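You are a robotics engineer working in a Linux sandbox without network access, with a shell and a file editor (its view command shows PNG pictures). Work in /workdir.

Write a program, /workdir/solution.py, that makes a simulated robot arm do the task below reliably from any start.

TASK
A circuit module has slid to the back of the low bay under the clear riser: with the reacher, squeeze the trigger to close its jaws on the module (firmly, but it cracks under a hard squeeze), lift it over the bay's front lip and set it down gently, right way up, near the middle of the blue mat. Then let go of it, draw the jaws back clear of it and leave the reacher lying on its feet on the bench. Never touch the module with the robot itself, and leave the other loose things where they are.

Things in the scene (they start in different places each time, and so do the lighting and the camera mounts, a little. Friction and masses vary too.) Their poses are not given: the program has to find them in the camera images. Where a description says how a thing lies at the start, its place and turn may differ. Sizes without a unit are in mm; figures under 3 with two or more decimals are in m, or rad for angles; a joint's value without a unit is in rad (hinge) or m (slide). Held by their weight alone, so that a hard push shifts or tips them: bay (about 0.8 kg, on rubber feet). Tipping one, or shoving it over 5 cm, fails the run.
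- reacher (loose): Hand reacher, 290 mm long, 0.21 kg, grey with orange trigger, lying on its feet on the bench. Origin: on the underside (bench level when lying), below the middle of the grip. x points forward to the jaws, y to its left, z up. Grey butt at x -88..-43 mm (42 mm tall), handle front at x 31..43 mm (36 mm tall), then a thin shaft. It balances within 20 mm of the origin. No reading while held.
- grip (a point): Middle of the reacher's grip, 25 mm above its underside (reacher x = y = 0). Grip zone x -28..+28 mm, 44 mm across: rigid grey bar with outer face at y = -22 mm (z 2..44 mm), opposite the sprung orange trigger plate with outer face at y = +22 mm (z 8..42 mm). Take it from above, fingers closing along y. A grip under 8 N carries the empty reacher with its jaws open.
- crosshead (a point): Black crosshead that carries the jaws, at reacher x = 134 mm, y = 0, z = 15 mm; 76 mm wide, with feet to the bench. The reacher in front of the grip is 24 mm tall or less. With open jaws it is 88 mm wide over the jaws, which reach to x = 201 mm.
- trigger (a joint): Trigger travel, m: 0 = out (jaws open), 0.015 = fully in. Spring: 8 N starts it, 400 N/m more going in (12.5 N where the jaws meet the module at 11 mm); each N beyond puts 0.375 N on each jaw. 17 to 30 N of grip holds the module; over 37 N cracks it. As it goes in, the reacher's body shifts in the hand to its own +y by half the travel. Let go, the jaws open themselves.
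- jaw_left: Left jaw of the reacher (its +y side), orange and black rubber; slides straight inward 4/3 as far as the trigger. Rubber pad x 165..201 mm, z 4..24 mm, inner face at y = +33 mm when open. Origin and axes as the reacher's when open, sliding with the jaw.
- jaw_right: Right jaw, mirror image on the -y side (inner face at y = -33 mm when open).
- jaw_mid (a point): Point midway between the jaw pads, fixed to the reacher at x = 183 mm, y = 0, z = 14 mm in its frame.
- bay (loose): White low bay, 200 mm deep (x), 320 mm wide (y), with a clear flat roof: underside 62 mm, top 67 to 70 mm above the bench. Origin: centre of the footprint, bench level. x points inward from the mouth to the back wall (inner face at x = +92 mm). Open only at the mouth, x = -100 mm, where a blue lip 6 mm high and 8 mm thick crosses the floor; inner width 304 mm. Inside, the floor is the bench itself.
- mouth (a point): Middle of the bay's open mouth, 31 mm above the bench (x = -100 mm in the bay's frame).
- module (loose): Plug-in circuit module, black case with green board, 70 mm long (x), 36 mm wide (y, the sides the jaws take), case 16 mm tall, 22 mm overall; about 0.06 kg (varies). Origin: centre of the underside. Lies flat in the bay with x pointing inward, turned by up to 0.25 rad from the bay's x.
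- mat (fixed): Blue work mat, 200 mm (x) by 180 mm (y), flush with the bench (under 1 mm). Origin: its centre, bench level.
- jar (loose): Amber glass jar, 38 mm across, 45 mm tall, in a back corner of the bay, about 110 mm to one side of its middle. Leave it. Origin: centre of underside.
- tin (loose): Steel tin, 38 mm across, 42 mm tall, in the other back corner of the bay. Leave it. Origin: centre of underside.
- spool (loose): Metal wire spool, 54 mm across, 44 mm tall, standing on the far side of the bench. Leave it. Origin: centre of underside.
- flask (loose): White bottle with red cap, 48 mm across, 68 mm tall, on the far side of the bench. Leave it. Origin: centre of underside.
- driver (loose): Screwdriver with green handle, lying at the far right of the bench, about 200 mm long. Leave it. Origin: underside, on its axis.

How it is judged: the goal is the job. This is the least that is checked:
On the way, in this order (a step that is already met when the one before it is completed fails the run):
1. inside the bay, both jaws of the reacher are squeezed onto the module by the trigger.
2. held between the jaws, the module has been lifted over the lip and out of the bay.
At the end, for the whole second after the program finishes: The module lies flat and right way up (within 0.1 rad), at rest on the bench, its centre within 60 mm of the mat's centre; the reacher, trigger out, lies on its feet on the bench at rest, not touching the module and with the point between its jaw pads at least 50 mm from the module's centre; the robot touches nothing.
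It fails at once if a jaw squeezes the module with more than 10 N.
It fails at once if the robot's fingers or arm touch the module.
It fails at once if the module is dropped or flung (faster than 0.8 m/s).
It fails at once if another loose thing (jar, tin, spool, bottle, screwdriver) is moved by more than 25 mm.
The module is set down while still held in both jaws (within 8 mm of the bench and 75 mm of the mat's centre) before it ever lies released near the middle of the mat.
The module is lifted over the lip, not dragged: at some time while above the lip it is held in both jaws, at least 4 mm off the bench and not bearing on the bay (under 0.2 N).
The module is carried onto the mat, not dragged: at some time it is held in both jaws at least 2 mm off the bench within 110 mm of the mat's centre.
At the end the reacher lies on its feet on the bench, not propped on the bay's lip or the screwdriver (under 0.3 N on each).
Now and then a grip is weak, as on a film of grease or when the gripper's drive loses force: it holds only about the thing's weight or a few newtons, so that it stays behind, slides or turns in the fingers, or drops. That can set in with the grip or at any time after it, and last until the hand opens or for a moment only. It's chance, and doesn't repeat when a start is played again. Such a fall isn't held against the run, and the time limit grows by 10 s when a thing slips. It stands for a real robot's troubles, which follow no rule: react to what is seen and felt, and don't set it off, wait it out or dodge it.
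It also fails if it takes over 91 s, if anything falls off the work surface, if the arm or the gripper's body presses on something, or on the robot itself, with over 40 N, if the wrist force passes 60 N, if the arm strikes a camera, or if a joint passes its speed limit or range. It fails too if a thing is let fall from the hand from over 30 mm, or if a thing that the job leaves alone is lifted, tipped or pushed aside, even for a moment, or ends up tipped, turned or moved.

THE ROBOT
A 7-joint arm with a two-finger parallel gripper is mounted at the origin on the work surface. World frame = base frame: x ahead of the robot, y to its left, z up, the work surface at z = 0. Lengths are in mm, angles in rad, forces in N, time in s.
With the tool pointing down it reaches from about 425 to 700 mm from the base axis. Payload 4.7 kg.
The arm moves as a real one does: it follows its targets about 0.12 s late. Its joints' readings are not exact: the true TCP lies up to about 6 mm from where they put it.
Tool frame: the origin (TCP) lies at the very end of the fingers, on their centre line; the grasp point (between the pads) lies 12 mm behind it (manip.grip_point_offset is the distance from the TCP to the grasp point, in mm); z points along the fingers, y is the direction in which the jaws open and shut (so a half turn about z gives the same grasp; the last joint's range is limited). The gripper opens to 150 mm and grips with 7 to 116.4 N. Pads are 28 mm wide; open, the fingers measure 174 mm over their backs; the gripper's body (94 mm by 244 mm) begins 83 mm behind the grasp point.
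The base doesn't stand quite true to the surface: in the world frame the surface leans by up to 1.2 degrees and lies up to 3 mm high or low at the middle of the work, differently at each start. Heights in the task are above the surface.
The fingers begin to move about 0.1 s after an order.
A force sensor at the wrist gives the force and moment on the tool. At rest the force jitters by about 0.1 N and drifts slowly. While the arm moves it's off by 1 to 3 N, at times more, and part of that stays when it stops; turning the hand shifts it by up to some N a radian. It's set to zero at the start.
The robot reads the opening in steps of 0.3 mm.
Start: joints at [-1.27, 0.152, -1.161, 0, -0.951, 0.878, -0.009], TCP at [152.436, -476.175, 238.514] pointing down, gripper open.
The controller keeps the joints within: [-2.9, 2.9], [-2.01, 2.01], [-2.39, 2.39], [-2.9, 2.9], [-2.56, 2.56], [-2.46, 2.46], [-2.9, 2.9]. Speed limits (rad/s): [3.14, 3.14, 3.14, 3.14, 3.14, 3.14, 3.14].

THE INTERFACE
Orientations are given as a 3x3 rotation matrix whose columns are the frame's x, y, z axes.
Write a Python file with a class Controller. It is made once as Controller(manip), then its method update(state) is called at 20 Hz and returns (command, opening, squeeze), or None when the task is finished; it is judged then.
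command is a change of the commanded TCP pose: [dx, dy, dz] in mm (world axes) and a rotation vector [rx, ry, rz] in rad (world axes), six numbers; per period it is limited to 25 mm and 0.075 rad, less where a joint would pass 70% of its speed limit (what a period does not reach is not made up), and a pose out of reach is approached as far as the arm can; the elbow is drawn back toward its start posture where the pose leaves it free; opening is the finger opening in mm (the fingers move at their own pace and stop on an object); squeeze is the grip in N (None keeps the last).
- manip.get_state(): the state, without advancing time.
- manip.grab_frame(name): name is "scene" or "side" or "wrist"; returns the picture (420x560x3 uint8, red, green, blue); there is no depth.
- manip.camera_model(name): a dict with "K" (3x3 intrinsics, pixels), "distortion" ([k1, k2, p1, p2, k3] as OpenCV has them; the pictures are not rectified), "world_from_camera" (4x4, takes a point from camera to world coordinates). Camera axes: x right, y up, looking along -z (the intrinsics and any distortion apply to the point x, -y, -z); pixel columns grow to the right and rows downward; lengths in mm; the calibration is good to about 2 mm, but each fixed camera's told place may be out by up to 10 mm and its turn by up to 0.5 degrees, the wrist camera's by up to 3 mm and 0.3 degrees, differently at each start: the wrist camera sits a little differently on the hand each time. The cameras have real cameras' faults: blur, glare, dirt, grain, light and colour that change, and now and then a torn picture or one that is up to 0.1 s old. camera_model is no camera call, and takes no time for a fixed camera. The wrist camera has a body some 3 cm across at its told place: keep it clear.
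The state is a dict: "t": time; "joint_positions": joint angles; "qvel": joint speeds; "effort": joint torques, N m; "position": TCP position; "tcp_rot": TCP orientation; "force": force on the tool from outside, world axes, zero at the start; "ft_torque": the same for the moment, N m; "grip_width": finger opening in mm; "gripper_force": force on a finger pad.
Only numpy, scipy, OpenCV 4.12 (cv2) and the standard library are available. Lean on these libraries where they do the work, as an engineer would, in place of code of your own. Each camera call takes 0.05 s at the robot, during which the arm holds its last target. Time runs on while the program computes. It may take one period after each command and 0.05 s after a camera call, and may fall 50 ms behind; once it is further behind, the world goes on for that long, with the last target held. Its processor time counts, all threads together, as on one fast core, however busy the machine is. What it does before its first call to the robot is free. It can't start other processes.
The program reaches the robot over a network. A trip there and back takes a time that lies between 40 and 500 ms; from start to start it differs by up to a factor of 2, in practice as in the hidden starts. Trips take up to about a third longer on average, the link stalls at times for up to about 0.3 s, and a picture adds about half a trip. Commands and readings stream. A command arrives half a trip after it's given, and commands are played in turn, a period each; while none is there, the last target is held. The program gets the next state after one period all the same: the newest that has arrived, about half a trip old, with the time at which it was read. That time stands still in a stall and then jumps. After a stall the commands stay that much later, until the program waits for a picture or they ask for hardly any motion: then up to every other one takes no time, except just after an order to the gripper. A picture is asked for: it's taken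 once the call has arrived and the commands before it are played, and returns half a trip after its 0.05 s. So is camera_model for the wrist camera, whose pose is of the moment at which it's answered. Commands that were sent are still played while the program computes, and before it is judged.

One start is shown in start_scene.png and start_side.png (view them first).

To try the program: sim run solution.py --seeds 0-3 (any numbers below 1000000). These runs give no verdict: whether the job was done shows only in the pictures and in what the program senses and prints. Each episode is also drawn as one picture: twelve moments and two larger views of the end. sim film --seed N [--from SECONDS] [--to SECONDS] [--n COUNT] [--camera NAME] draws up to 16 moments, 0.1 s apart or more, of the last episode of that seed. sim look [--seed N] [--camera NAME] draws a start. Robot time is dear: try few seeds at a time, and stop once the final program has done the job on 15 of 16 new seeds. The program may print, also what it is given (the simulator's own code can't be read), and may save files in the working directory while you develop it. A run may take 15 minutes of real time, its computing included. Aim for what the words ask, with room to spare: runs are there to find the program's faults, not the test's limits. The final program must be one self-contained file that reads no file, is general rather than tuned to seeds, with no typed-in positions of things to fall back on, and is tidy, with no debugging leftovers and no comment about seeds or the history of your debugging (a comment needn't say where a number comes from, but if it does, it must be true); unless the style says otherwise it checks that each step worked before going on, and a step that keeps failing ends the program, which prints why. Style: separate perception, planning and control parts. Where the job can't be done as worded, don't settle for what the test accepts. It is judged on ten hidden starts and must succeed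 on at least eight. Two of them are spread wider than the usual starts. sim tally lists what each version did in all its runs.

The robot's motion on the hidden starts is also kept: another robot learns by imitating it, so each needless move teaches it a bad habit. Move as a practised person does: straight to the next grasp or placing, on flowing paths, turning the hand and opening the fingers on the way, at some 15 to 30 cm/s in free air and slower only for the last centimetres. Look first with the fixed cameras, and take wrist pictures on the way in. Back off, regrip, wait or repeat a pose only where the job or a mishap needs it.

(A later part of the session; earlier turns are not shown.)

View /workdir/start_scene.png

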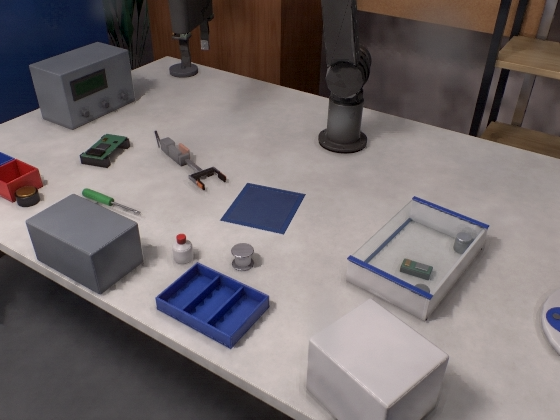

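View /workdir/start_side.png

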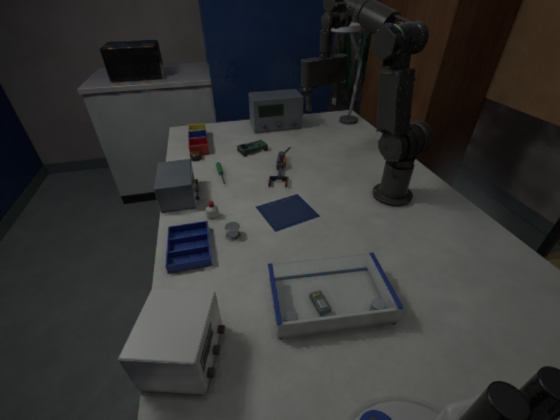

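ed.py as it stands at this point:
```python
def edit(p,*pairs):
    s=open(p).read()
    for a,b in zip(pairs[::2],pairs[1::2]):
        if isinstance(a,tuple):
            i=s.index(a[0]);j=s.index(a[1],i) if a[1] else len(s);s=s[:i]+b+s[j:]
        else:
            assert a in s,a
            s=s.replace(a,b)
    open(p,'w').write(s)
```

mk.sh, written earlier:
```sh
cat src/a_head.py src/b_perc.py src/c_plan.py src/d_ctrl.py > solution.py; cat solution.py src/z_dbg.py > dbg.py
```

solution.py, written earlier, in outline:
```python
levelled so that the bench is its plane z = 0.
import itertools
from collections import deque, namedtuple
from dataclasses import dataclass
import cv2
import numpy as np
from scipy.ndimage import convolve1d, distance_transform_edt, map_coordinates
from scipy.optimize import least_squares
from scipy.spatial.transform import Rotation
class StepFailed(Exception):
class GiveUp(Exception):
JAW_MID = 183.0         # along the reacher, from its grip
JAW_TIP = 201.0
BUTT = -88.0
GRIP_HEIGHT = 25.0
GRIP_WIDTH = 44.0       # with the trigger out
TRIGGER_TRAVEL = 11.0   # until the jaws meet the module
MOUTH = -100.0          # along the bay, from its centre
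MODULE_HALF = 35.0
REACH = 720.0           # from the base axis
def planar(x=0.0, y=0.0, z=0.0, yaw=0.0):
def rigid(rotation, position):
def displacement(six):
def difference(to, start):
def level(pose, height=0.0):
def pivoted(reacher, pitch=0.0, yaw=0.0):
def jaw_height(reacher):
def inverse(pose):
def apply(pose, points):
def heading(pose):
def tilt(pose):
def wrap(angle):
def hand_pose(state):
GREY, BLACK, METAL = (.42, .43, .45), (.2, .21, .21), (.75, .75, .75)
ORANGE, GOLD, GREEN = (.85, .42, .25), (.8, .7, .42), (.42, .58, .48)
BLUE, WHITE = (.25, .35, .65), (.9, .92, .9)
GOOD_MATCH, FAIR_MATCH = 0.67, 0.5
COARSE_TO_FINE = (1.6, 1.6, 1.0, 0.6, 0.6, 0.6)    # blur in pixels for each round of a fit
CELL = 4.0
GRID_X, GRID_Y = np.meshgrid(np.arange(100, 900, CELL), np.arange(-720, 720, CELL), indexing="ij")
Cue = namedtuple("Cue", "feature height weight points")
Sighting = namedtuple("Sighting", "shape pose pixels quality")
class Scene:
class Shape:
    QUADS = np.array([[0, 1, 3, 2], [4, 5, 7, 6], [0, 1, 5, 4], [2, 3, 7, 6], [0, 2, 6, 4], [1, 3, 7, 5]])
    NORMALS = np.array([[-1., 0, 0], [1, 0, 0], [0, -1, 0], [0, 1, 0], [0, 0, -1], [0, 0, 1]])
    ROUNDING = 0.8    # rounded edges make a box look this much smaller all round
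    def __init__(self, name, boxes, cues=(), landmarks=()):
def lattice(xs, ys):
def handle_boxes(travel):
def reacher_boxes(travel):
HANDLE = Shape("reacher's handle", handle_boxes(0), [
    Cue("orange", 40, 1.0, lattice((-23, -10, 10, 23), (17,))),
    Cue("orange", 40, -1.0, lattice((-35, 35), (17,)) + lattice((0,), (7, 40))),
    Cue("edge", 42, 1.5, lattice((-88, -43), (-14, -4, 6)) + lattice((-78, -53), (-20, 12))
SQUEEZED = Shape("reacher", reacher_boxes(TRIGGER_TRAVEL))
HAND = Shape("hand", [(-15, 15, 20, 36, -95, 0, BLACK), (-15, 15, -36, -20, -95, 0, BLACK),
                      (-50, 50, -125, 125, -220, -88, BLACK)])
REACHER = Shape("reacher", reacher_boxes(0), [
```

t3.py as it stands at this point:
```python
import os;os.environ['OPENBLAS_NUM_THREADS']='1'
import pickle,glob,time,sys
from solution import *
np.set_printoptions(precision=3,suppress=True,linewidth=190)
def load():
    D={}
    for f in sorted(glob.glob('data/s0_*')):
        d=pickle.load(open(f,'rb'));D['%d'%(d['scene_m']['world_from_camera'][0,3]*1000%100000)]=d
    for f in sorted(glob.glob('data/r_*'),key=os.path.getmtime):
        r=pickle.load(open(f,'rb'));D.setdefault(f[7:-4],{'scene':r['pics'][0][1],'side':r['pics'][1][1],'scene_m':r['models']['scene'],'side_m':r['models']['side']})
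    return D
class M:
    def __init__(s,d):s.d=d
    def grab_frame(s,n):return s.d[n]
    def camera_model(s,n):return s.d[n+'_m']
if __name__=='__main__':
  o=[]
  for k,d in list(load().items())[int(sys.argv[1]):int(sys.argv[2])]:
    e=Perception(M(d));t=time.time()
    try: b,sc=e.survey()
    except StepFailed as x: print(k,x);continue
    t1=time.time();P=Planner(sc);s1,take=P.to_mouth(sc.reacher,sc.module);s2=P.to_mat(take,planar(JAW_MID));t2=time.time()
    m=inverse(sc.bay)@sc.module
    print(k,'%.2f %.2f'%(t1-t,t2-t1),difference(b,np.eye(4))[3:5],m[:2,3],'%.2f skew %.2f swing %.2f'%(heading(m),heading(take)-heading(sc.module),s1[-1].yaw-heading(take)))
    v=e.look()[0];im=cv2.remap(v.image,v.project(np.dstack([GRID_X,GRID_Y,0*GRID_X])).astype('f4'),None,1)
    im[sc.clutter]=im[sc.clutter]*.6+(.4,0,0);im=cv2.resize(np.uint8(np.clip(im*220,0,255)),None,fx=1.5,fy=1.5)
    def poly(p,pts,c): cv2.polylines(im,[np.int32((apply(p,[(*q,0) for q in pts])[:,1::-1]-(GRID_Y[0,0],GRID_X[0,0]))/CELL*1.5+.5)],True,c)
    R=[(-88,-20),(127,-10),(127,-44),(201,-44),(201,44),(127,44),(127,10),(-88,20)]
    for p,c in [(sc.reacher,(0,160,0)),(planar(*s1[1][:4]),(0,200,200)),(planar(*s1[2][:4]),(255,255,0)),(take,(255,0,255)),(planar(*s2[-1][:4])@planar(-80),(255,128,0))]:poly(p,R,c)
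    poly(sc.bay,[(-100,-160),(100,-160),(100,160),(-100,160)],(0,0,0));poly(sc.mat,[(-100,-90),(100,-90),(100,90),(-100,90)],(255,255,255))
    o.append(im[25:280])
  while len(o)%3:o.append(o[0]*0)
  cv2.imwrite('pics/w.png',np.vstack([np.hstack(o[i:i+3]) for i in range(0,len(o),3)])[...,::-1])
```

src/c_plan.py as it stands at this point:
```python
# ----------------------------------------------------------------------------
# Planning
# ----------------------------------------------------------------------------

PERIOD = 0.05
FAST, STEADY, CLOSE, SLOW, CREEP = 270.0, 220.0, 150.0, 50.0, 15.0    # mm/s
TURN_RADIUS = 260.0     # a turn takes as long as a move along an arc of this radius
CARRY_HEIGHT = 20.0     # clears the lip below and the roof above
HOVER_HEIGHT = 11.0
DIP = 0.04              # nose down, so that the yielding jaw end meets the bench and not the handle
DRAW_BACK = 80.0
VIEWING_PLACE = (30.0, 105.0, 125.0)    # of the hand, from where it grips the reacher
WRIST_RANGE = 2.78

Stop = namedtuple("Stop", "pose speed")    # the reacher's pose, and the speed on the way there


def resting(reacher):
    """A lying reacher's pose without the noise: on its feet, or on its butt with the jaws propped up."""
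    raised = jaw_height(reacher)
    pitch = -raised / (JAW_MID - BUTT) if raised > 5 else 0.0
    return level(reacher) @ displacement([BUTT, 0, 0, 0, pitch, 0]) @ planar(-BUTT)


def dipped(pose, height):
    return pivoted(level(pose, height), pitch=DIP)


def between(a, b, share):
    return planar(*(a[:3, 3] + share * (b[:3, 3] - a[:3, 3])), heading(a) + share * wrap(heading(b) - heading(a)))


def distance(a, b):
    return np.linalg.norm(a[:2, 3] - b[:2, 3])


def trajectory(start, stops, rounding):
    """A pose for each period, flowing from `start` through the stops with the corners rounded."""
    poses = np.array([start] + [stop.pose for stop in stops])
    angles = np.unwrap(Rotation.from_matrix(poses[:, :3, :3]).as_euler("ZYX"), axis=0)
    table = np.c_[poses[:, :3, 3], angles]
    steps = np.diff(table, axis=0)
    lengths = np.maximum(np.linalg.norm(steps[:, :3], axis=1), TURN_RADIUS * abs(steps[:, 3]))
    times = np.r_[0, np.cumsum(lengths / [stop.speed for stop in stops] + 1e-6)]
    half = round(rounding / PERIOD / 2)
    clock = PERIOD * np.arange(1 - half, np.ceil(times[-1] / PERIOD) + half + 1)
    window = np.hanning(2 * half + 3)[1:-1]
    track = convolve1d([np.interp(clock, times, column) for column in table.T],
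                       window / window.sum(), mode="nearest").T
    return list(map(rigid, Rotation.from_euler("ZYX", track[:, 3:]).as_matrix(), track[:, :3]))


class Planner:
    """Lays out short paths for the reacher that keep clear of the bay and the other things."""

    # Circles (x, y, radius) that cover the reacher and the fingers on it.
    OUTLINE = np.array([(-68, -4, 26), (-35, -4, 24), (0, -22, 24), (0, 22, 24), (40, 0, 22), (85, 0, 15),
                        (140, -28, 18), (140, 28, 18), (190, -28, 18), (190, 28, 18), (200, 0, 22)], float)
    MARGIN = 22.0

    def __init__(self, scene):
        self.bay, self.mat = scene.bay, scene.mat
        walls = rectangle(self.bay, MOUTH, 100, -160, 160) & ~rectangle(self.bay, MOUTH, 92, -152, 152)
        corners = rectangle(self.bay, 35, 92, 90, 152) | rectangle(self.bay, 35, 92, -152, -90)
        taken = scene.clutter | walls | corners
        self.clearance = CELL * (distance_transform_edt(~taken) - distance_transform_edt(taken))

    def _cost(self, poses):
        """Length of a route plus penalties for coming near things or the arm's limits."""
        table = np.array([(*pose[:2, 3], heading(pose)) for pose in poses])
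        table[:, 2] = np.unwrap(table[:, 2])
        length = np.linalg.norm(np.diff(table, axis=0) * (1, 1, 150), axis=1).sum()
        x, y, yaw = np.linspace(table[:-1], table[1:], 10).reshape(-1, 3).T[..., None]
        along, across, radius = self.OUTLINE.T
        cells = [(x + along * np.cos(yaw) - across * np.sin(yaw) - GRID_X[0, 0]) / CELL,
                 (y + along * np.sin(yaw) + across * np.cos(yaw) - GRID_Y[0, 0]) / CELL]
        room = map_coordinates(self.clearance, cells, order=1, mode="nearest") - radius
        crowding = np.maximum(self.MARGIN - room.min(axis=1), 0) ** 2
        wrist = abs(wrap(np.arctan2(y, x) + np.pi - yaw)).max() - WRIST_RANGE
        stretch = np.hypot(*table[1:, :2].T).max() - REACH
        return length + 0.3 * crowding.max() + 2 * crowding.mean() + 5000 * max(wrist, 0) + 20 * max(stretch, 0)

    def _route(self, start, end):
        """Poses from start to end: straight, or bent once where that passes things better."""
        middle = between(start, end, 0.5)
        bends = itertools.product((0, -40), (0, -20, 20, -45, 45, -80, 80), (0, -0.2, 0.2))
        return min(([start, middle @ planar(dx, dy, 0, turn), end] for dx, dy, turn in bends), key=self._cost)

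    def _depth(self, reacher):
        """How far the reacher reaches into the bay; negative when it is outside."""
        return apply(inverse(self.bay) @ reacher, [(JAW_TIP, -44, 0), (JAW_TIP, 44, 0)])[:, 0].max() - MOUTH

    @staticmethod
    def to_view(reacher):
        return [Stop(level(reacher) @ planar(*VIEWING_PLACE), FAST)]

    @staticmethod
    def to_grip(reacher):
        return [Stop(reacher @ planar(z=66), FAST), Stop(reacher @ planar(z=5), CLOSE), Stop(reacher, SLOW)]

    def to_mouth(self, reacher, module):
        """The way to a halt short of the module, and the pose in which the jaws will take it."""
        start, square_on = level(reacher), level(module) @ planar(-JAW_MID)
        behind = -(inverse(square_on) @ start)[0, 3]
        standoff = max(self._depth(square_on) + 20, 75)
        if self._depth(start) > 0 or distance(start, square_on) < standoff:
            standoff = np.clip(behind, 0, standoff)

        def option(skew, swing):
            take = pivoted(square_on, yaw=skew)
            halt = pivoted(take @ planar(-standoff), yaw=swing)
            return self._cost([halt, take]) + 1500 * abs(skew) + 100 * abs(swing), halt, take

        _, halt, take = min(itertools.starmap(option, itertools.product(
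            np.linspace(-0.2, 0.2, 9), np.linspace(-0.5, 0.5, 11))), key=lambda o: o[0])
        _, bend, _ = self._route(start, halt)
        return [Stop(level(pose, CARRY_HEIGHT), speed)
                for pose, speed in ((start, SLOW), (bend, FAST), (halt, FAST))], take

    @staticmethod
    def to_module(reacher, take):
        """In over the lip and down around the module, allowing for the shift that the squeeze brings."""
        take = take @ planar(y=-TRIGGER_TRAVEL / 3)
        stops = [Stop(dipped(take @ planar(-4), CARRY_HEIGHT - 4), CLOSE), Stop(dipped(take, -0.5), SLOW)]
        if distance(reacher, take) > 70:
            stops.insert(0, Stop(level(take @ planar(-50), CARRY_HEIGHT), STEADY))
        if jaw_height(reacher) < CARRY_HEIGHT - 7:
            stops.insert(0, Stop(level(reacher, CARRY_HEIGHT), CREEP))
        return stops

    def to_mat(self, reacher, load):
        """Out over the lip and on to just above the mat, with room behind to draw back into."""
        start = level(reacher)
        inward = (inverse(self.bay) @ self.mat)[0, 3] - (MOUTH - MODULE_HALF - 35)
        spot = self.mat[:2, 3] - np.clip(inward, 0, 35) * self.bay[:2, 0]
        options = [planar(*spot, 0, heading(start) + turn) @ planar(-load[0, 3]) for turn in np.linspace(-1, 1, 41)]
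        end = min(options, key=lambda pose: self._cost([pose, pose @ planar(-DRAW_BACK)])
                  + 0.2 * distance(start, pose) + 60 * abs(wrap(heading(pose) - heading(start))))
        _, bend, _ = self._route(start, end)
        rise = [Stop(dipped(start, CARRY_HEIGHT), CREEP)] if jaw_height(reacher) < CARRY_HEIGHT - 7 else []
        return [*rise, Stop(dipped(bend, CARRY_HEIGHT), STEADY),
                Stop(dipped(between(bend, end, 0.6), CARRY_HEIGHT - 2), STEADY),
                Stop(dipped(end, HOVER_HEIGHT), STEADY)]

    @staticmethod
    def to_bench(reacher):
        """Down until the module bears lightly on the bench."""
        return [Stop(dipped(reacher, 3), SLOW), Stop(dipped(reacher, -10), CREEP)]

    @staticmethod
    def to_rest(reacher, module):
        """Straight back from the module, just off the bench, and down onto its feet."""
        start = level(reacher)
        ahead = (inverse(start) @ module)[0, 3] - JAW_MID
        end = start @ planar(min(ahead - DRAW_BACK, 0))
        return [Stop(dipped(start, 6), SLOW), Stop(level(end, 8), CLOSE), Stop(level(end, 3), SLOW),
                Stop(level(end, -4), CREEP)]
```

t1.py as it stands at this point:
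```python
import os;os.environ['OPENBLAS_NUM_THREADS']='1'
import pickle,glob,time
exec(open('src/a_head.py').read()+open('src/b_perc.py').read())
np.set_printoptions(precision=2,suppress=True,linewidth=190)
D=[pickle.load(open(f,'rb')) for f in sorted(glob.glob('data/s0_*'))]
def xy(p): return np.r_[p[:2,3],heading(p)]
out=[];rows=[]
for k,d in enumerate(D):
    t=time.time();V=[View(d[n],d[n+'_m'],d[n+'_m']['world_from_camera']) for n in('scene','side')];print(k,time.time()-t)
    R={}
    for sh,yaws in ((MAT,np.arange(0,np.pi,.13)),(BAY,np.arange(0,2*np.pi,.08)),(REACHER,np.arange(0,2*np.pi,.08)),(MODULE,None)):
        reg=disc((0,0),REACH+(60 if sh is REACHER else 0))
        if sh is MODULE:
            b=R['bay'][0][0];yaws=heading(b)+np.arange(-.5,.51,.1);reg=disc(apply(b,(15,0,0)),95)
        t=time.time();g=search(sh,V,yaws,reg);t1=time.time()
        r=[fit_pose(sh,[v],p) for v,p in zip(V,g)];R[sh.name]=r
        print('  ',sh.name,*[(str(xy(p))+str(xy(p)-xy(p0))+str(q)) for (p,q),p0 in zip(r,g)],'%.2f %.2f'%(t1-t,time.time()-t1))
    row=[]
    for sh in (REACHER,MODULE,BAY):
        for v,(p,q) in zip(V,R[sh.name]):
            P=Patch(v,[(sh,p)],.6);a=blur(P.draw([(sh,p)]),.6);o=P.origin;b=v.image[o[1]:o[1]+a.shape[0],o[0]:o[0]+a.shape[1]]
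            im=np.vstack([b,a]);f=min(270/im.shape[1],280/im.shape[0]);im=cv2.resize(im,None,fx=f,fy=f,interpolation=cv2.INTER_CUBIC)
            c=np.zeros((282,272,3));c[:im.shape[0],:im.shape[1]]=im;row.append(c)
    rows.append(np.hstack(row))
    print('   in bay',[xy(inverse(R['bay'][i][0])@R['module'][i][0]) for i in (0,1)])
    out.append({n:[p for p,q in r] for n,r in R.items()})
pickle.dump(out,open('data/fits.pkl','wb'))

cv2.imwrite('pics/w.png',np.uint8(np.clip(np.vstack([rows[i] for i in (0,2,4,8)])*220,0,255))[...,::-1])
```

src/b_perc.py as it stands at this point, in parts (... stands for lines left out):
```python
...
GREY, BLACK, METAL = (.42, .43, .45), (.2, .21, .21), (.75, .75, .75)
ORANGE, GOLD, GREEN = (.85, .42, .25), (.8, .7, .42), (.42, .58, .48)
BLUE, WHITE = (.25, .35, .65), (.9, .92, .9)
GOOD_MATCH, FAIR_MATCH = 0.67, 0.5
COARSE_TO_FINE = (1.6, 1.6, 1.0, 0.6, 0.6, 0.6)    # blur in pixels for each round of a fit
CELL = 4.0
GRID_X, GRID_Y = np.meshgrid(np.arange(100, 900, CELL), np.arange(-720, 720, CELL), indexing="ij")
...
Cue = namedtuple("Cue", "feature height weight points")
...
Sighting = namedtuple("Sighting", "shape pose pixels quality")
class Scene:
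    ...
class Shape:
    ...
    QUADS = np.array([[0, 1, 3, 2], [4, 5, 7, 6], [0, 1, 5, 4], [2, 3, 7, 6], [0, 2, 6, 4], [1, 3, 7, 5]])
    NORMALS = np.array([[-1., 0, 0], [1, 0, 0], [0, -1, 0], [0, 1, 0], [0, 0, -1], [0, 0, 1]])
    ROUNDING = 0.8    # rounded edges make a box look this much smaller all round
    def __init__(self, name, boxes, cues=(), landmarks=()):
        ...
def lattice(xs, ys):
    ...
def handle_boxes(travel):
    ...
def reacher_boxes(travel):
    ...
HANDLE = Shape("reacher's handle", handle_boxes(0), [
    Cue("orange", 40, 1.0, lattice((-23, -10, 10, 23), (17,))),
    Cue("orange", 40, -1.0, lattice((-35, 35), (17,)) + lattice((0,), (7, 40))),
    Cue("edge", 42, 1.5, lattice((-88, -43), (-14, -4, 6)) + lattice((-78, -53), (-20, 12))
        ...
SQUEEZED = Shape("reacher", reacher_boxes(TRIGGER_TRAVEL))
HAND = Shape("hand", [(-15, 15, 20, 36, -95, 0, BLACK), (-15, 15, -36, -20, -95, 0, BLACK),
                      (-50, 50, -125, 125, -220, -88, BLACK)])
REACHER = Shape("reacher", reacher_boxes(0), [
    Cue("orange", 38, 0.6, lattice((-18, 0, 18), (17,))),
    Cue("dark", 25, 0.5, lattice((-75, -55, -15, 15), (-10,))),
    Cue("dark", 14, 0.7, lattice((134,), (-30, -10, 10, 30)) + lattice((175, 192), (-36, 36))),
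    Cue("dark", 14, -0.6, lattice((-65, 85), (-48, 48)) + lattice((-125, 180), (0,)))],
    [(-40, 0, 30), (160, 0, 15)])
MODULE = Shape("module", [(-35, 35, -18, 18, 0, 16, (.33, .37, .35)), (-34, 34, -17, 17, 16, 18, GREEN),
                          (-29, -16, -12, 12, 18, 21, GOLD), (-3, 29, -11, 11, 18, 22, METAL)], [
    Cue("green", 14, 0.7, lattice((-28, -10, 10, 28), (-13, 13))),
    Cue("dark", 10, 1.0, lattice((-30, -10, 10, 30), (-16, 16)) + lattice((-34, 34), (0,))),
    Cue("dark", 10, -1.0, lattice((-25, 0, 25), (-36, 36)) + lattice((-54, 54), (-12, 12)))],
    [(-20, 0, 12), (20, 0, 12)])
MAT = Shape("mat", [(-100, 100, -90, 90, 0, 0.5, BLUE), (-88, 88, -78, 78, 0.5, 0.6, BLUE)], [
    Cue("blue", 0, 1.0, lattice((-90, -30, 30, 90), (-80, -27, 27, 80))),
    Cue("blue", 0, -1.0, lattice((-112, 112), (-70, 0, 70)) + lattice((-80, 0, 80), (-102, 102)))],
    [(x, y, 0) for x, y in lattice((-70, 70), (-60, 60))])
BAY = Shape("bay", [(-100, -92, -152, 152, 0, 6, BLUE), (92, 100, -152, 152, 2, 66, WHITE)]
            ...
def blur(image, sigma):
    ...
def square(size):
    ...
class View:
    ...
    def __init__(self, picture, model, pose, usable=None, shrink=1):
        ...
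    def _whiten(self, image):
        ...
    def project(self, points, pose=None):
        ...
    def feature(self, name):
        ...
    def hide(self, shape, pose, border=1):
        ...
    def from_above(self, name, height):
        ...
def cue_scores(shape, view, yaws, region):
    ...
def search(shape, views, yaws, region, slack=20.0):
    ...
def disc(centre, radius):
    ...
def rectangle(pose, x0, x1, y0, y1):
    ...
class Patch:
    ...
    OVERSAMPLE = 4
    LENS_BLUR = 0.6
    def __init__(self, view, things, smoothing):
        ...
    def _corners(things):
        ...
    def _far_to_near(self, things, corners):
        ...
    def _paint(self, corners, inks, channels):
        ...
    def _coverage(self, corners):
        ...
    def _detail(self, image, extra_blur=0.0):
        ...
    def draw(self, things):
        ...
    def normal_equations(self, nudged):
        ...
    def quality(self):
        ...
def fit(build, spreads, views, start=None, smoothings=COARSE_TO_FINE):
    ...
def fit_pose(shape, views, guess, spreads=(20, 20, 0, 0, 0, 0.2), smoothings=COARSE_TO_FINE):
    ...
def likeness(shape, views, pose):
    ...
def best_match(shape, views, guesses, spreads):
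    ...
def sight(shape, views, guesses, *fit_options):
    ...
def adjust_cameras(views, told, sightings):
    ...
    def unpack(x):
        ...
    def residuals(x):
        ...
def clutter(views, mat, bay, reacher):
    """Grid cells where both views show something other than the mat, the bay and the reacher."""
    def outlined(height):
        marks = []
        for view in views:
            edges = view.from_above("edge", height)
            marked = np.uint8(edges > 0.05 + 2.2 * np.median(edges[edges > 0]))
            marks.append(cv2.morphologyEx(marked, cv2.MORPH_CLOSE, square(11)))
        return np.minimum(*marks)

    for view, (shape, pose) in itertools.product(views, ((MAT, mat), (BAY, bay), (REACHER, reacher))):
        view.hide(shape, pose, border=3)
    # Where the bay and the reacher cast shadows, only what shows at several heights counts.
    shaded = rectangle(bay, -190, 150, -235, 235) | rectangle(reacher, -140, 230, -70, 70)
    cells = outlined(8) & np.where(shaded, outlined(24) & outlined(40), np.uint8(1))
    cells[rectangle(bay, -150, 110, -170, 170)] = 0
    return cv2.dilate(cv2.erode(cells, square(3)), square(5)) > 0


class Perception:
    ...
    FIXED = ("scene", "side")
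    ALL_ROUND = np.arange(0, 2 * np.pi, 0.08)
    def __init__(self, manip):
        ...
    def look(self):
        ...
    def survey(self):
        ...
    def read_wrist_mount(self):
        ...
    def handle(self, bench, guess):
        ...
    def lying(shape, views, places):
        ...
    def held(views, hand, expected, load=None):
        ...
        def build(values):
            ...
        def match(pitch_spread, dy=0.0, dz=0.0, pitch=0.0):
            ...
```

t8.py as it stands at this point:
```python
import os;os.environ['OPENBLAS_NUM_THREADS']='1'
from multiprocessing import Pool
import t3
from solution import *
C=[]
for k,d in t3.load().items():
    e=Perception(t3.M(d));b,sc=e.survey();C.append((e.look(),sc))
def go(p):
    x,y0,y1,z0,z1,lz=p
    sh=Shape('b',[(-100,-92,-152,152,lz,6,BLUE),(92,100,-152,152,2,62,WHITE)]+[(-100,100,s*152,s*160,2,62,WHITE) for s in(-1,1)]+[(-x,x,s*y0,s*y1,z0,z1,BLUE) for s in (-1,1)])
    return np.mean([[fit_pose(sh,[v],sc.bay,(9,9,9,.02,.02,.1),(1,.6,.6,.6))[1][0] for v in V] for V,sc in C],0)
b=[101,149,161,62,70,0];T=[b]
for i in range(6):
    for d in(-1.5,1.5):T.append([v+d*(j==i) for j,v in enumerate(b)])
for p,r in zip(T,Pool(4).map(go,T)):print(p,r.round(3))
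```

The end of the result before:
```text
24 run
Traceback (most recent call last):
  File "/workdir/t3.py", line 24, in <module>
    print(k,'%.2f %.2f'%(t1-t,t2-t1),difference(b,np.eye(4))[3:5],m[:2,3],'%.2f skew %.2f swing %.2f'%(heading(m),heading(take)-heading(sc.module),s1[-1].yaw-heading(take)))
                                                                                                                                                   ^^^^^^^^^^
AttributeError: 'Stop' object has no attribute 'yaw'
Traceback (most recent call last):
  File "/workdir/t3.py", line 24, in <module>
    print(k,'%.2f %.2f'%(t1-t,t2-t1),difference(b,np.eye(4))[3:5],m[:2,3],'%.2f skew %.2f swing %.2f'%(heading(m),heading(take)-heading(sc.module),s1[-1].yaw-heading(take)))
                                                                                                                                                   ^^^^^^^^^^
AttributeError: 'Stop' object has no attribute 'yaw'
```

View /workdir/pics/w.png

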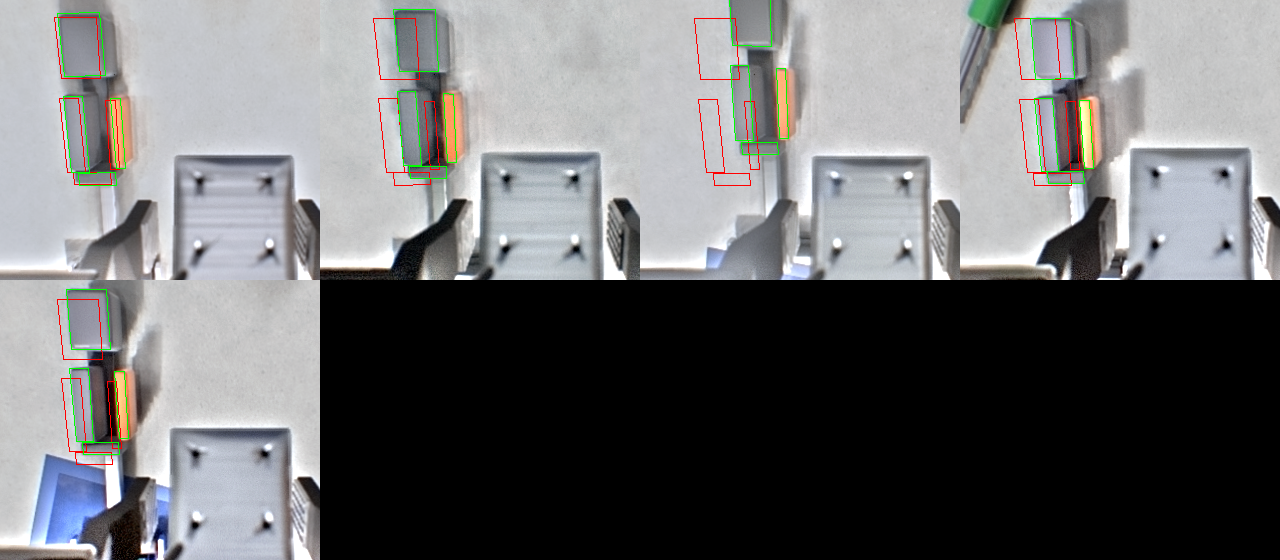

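```bash
cd /workdir; python3 - <<'E'
from ed import edit
edit('t3.py',"s1[-1].yaw-heading(take)))","heading(s1[-1].pose)-heading(take)),np.round([Patch(v,[x],1.).quality() for x in ((MAT,sc.mat),(BAY,sc.bay),(REACHER,sc.reacher),(MODULE,sc.module)) for v in e.look()],2))",
"planar(*s1[1][:4])","s1[1].pose","planar(*s1[2][:4])","s1[2].pose","planar(*s2[-1][:4])","s2[-1].pose","im[25:280]","im[45:265]")
E
python3 t3.py 0 12; python3 t3.py 12 36
```

View /workdir/pics/w.png

```text
70377 0.72 0.03 [0.018 0.005] [ 9.852 31.123] 0.11 skew 0.00 swing 0.00 [0.98 0.98 0.86 0.86 0.87 0.88 0.9  0.88]
71027 0.70 0.03 [ 0.005 -0.018] [-8.109 -7.342] -0.18 skew 0.00 swing 0.00 [0.98 0.98 0.88 0.85 0.92 0.96 0.99 0.96]
84984 0.77 0.03 [ 0.015 -0.008] [ 4.236 17.287] -0.22 skew 0.00 swing 0.00 [0.93 0.92 0.88 0.89 0.87 0.93 0.98 0.96]
88508 0.86 0.03 [0.001 0.013] [-3.622 -7.059] -0.05 skew 0.00 swing 0.00 [0.99 0.98 0.69 0.86 0.9  0.84 0.89 0.91]
96020 0.79 0.03 [0.007 0.011] [ 3.419 -9.683] -0.17 skew 0.00 swing 0.00 [0.95 0.98 0.55 0.87 0.89 0.9  0.9  0.84]
78624 0.73 0.03 [0.015 0.001] [ -9.896 -10.497] -0.22 skew 0.00 swing 0.00 [0.92 0.79 0.83 0.76 0.87 0.9  0.87 0.97]
55162 0.82 0.03 [ 0.019 -0.006] [-3.464 28.828] 0.16 skew 0.00 swing 0.00 [0.98 0.99 0.82 0.91 0.92 0.89 0.97 0.91]
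85206 0.80 0.03 [0.006 0.01 ] [13.467 10.111] -0.09 skew 0.00 swing 0.00 [0.98 0.98 0.73 0.84 0.91 0.94 0.88 0.83]
11540 0.77 0.03 [-0.003  0.007] [ 11.781 -10.69 ] -0.07 skew 0.00 swing 0.00 [0.89 0.95 0.89 0.72 0.87 0.91 0.95 0.94]
85013 0.76 0.03 [0.012 0.01 ] [  2.185 -30.512] 0.16 skew 0.00 swing 0.00 [0.98 0.98 0.87 0.9  0.88 0.9  0.9  0.81]
86624 0.75 0.03 [-0.001  0.011] [ 8.058 31.354] 0.20 skew 0.00 swing 0.00 [0.9  0.93 0.91 0.82 0.84 0.86 0.9  0.96]
57264 0.75 0.03 [ 0.001 -0.006] [-8.131 34.115] -0.19 skew 0.00 swing 0.00 [0.93 0.93 0.75 0.79 0.89 0.85 0.95 0.82]
59665 0.77 0.03 [ 0.004 -0.003] [ 10.789 -32.925] 0.08 skew 0.00 swing 0.00 [0.99 0.99 0.8  0.89 0.9  0.9  0.89 0.91]
86830 0.71 0.03 [-0.006 -0.011] [-2.878 30.924] -0.08 skew 0.00 swing 0.00 [0.91 0.85 0.87 0.52 0.83 0.88 0.96 0.92]
12473 0.73 0.03 [0.003 0.009] [13.09   7.089] 0.19 skew 0.00 swing 0.00 [0.99 0.98 0.8  0.93 0.85 0.83 0.84 0.83]
98153 0.70 0.03 [0.011 0.001] [ 7.652 -4.574] 0.03 skew 0.00 swing 0.00 [0.99 0.94 0.89 0.88 0.89 0.92 0.97 0.84]
5819 0.72 0.03 [0.006 0.01 ] [-1.398 19.792] -0.05 skew 0.00 swing 0.00 [0.99 0.97 0.82 0.82 0.88 0.81 0.97 0.85]
99279 0.70 0.03 [-0.006  0.006] [  1.666 -35.023] 0.23 skew 0.00 swing -0.10 [0.99 0.98 0.7  0.87 0.89 0.89 0.89 0.83]
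80882 0.74 0.03 [0.006 0.009] [ -1.142 -24.493] 0.01 skew 0.00 swing 0.00 [0.97 0.98 0.85 0.88 0.93 0.94 0.97 0.96]
52468 0.72 0.03 [ 0.011 -0.012] [ 13.058 -30.266] -0.15 skew 0.00 swing 0.00 [0.98 0.97 0.76 0.83 0.83 0.95 0.96 0.89]
80342 0.77 0.03 [-0.011 -0.001] [  5.18  -27.052] -0.03 skew 0.00 swing 0.00 [0.94 0.95 0.87 0.7  0.92 0.83 0.84 0.8 ]
49316 0.86 0.03 [-0.004 -0.014] [-3.985 26.191] 0.10 skew 0.00 swing 0.00 [0.97 0.97 0.86 0.8  0.83 0.93 0.99 0.97]
67163 0.79 0.03 [ 0.014 -0.014] [ -4.776 -35.47 ] 0.19 skew 0.00 swing 0.00 [0.99 0.97 0.85 0.89 0.93 0.91 0.9  0.92]
80809 0.85 0.03 [-0.004 -0.001] [  9.047 -32.71 ] 0.21 skew 0.00 swing -0.10 [0.88 0.92 0.84 0.72 0.85 0.87 0.85 0.81]
79070 0.84 0.03 [-0.002 -0.003] [6.217 9.751] -0.00 skew 0.00 swing 0.00 [0.99 0.99 0.84 0.85 0.91 0.96 0.96 0.95]
81769 0.80 0.03 [-0.004 -0.009] [-9.84  -1.683] -0.12 skew 0.00 swing 0.00 [0.96 0.93 0.87 0.87 0.89 0.93 0.98 0.93]
98284 0.80 0.03 [0.008 0.003] [ 1.42  39.075] -0.17 skew 0.00 swing 0.00 [0.94 0.99 0.65 0.87 0.87 0.94 0.83 0.84]
1048 0.78 0.03 [-0.003  0.005] [-10.563 -32.792] -0.05 skew 0.00 swing 0.00 [0.95 0.91 0.84 0.79 0.93 0.88 0.88 0.89]
65841 0.85 0.03 [ 0.01  -0.007] [  2.698 -38.517] 0.21 skew 0.00 swing 0.00 [0.96 0.94 0.84 0.82 0.85 0.88 0.87 0.86]
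89653 0.83 0.03 [ 0.003 -0.006] [2.669 5.168] 0.02 skew 0.00 swing 0.00 [0.99 0.99 0.92 0.8  0.87 0.89 0.95 0.96]
83431 0.88 0.03 [0.018 0.001] [  2.682 -17.514] -0.05 skew 0.00 swing 0.00 [0.99 0.98 0.88 0.91 0.9  0.93 0.96 0.79]
82712 0.91 0.04 [ 0.01  -0.003] [  8.883 -37.447] -0.22 skew 0.00 swing 0.00 [0.99 0.95 0.73 0.84 0.88 0.92 0.58 0.89]
92997 0.83 0.03 [-0.009  0.01 ] [3.665 3.685] -0.07 skew 0.00 swing 0.00 [0.97 0.96 0.8  0.79 0.91 0.85 0.91 0.82]
76957 0.87 0.04 [ 0.007 -0.004] [ 4.877 21.72 ] -0.05 skew 0.00 swing 0.00 [0.91 0.77 0.9  0.82 0.92 0.92 0.99 0.9 ]
63884 0.80 0.03 [-0.003 -0.006] [10.128 -0.974] -0.22 skew 0.00 swing 0.00 [0.97 0.9  0.86 0.9  0.9  0.88 0.99 0.88]
88145 0.76 0.03 [0.013 0.005] [-6.524 23.586] -0.12 skew 0.00 swing 0.00 [0.97 0.96 0.86 0.84 0.9  0.91 0.98 0.93]
```

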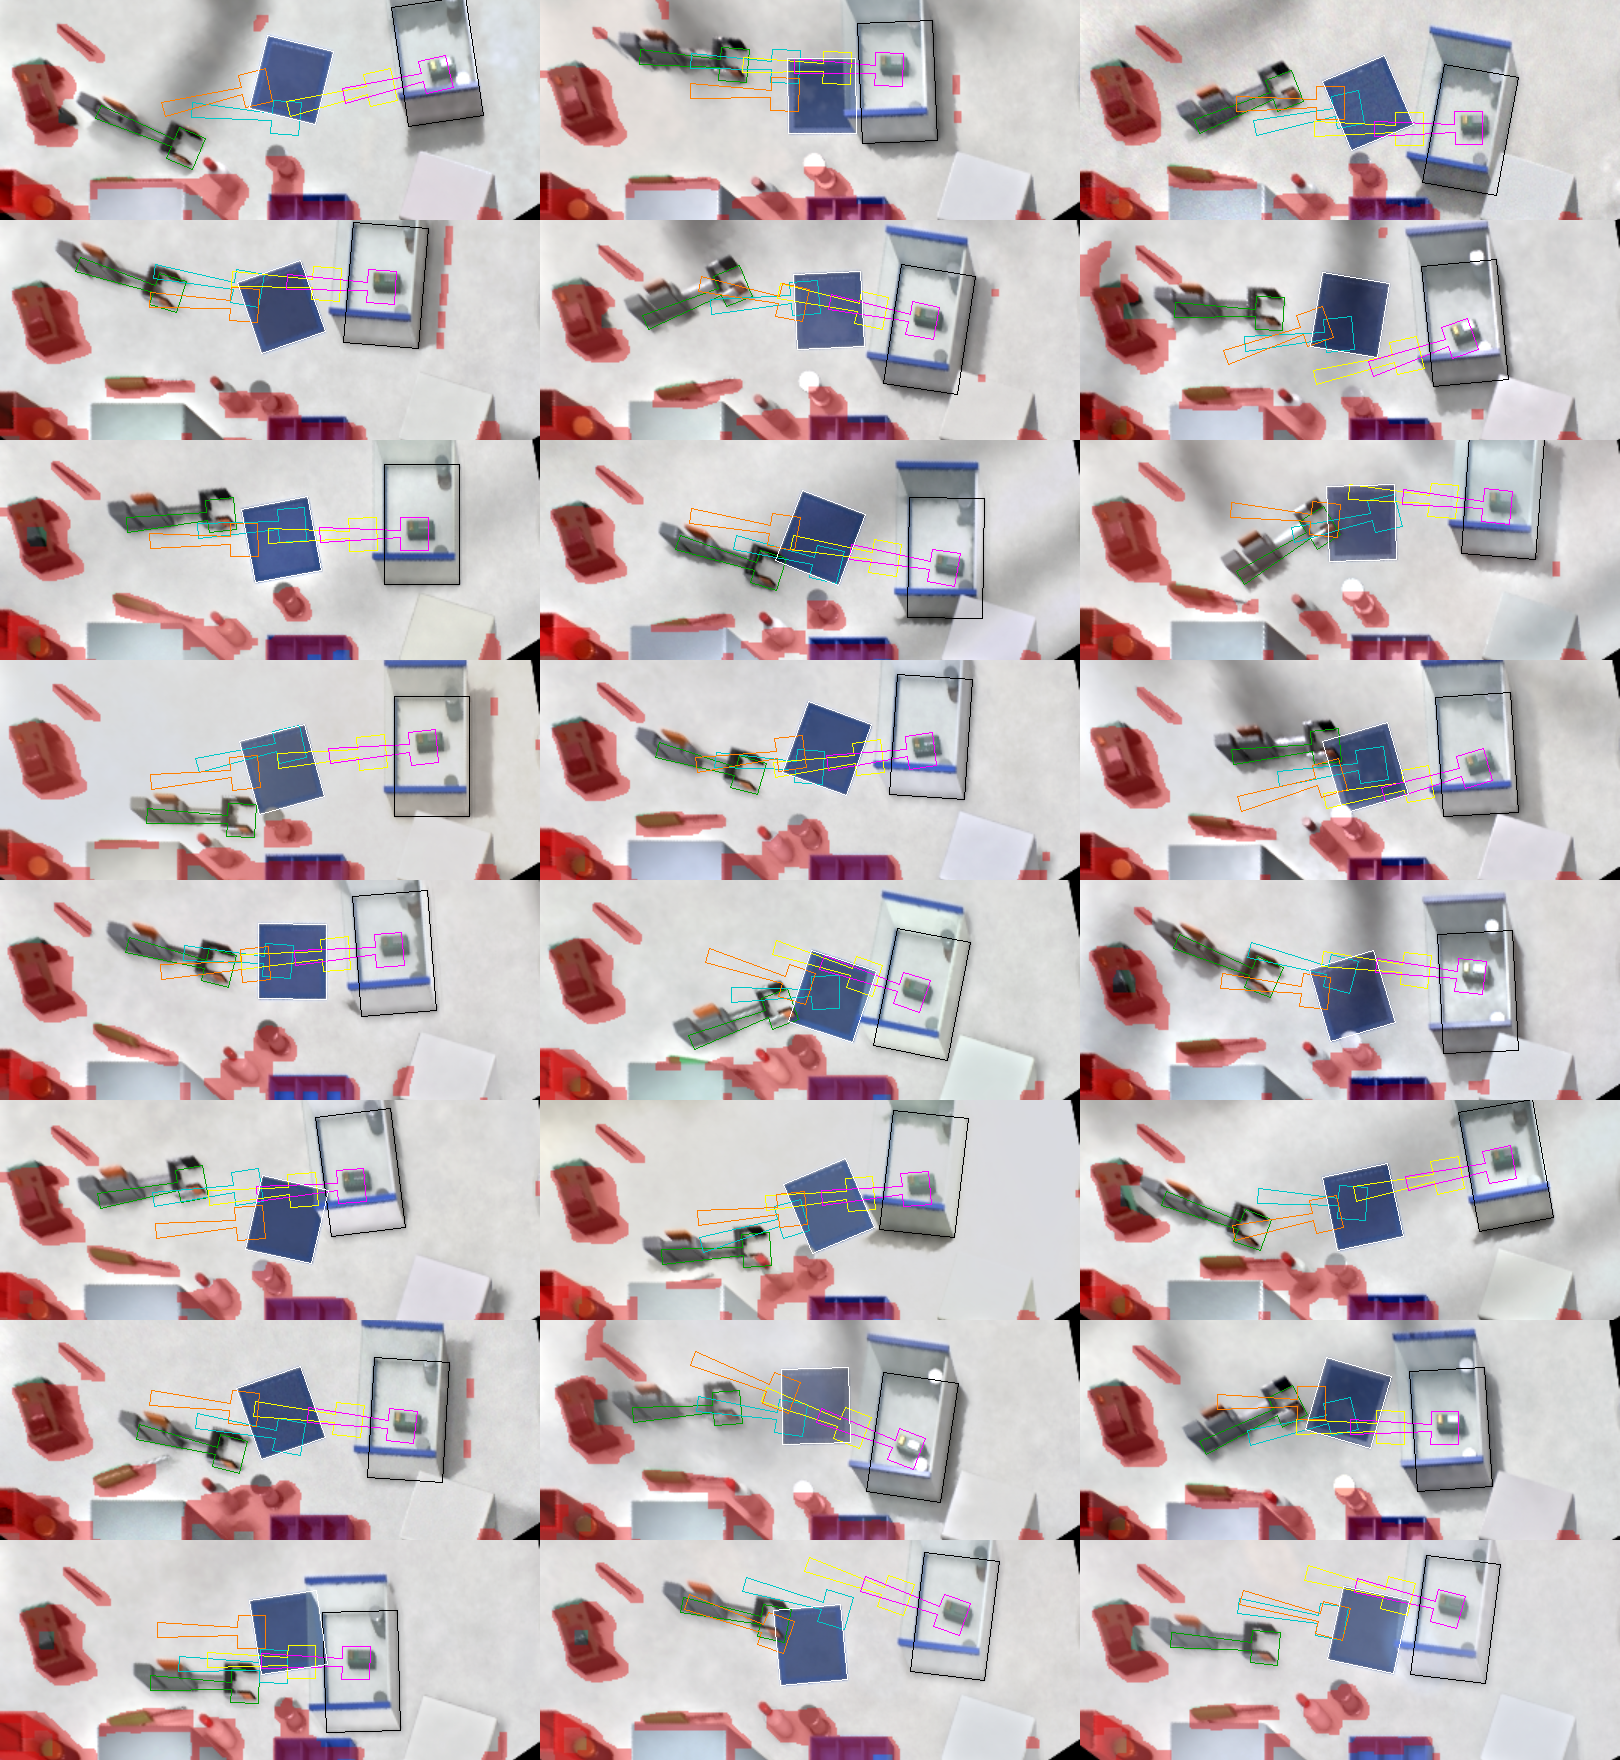

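```bash
cd /workdir; python3 - <<'E'
from ed import edit
edit('src/c_plan.py',
('        middle = between(start, end, 0.5)','    def _depth'),'''        bends = itertools.product((0.5, 0.25, 0.75, 0.05), (0, -20, 20, -45, 45, -80, 80), (0, -0.15, 0.15, -0.3, 0.3))
        return min(([start, between(start, end, share) @ planar(0, aside, 0, turn), end]
                    for share, aside, turn in bends), key=lambda poses: round(self._cost(poses)))

''',"table[1:], 10)","table[1:], 16)","MARGIN = 22.0","MARGIN = 28.0",
"dipped(between(bend, end, 0.6), CARRY_HEIGHT - 2)","dipped(between(bend, end, 0.75), CARRY_HEIGHT - 2)")
edit('src/b_perc.py',"outlined(24) & outlined(40)","outlined(30)","rectangle(bay, -190, 150, -235, 235)","rectangle(bay, -175, 150, -215, 215)")
E
sh mk.sh; cat > t9.py <<'E'
import os;os.environ['OPENBLAS_NUM_THREADS']='1'
from multiprocessing import Pool
import t3,time
from solution import *
D=t3.load()
R=np.array([(-88,-20),(-14,-22),(-14,-34),(14,-34),(14,-22),(43,-20),(43,-6),(127,-6),(127,-44),(165,-44),(201,-44),(201,44),(165,44),(127,44),(127,6),(43,6),(14,34),(-14,34),(-88,12)]);R=np.c_[R,0*R[:,0]]
def go(k):
    e=Perception(t3.M(D[k]));b,sc=e.survey();t=time.time();P=Planner(sc);s1,take=P.to_mouth(sc.reacher,sc.module);t=time.time()-t;s2=P.to_mat(dipped(take,20),planar(JAW_MID))
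    T=trajectory(sc.reacher,s1,.7)+trajectory(s1[-1].pose,P.to_module(s1[-1].pose,take),.7);n=len(T);T+=trajectory(take,s2,.7)+[s2[-1].pose@planar(-80)]
    c=[map_coordinates(P.clearance,((apply(p,R)[:,:2]-(GRID_X[0,0],GRID_Y[0,0]))/CELL).T,order=1).min() for p in T]
    X,Y=np.meshgrid(np.arange(400,800,1.6),np.arange(-420,420,1.6),indexing='ij');V=e.look()
    im=sum(cv2.remap(v.image,v.project(np.dstack([X,Y,0*X+25])).astype('f4'),None,1) for v in V)/2
    im=np.uint8(np.clip(im*220,0,255));px=lambda q:np.int32((q[:,1::-1]-(-420,400))/1.6)
    for ct in cv2.findContours(np.uint8(sc.clutter),0,1)[0]: cv2.polylines(im,[px(ct[:,0,::-1]*CELL+(100,-720))],True,(255,0,0))
    for i,p in list(enumerate(T))[::5]: cv2.polylines(im,[px(apply(p,R))],True,(0,170,0) if i<n else (255,160,0))
    cv2.putText(im,k,(5,15),0,.5,(0,0,0));return min(c),c[0],k,t,im
r=sorted(Pool(4).map(go,D),key=lambda x:x[0])
print([(round(a),round(b),k,round(t,2)) for a,b,k,t,_ in r[:12]])
cv2.imwrite('pics/w.png',np.vstack([np.hstack([x[-1] for x in r[i:i+3]]) for i in (0,3,6)])[...,::-1])
E
python3 t9.py
```

View /workdir/pics/w.png

```text
[(13, 23, '65841', 0.03), (15, 26, '59665', 0.03), (16, 144, '80809', 0.03), (16, 27, '99279', 0.03), (16, 70, '98284', 0.04), (17, 86, '52468', 0.04), (20, 26, '49316', 0.03), (21, 34, '82712', 0.03), (21, 77, '67163', 0.03), (22, 22, '85013', 0.04), (22, 46, '80342', 0.03), (22, 91, '70377', 0.04)]
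```

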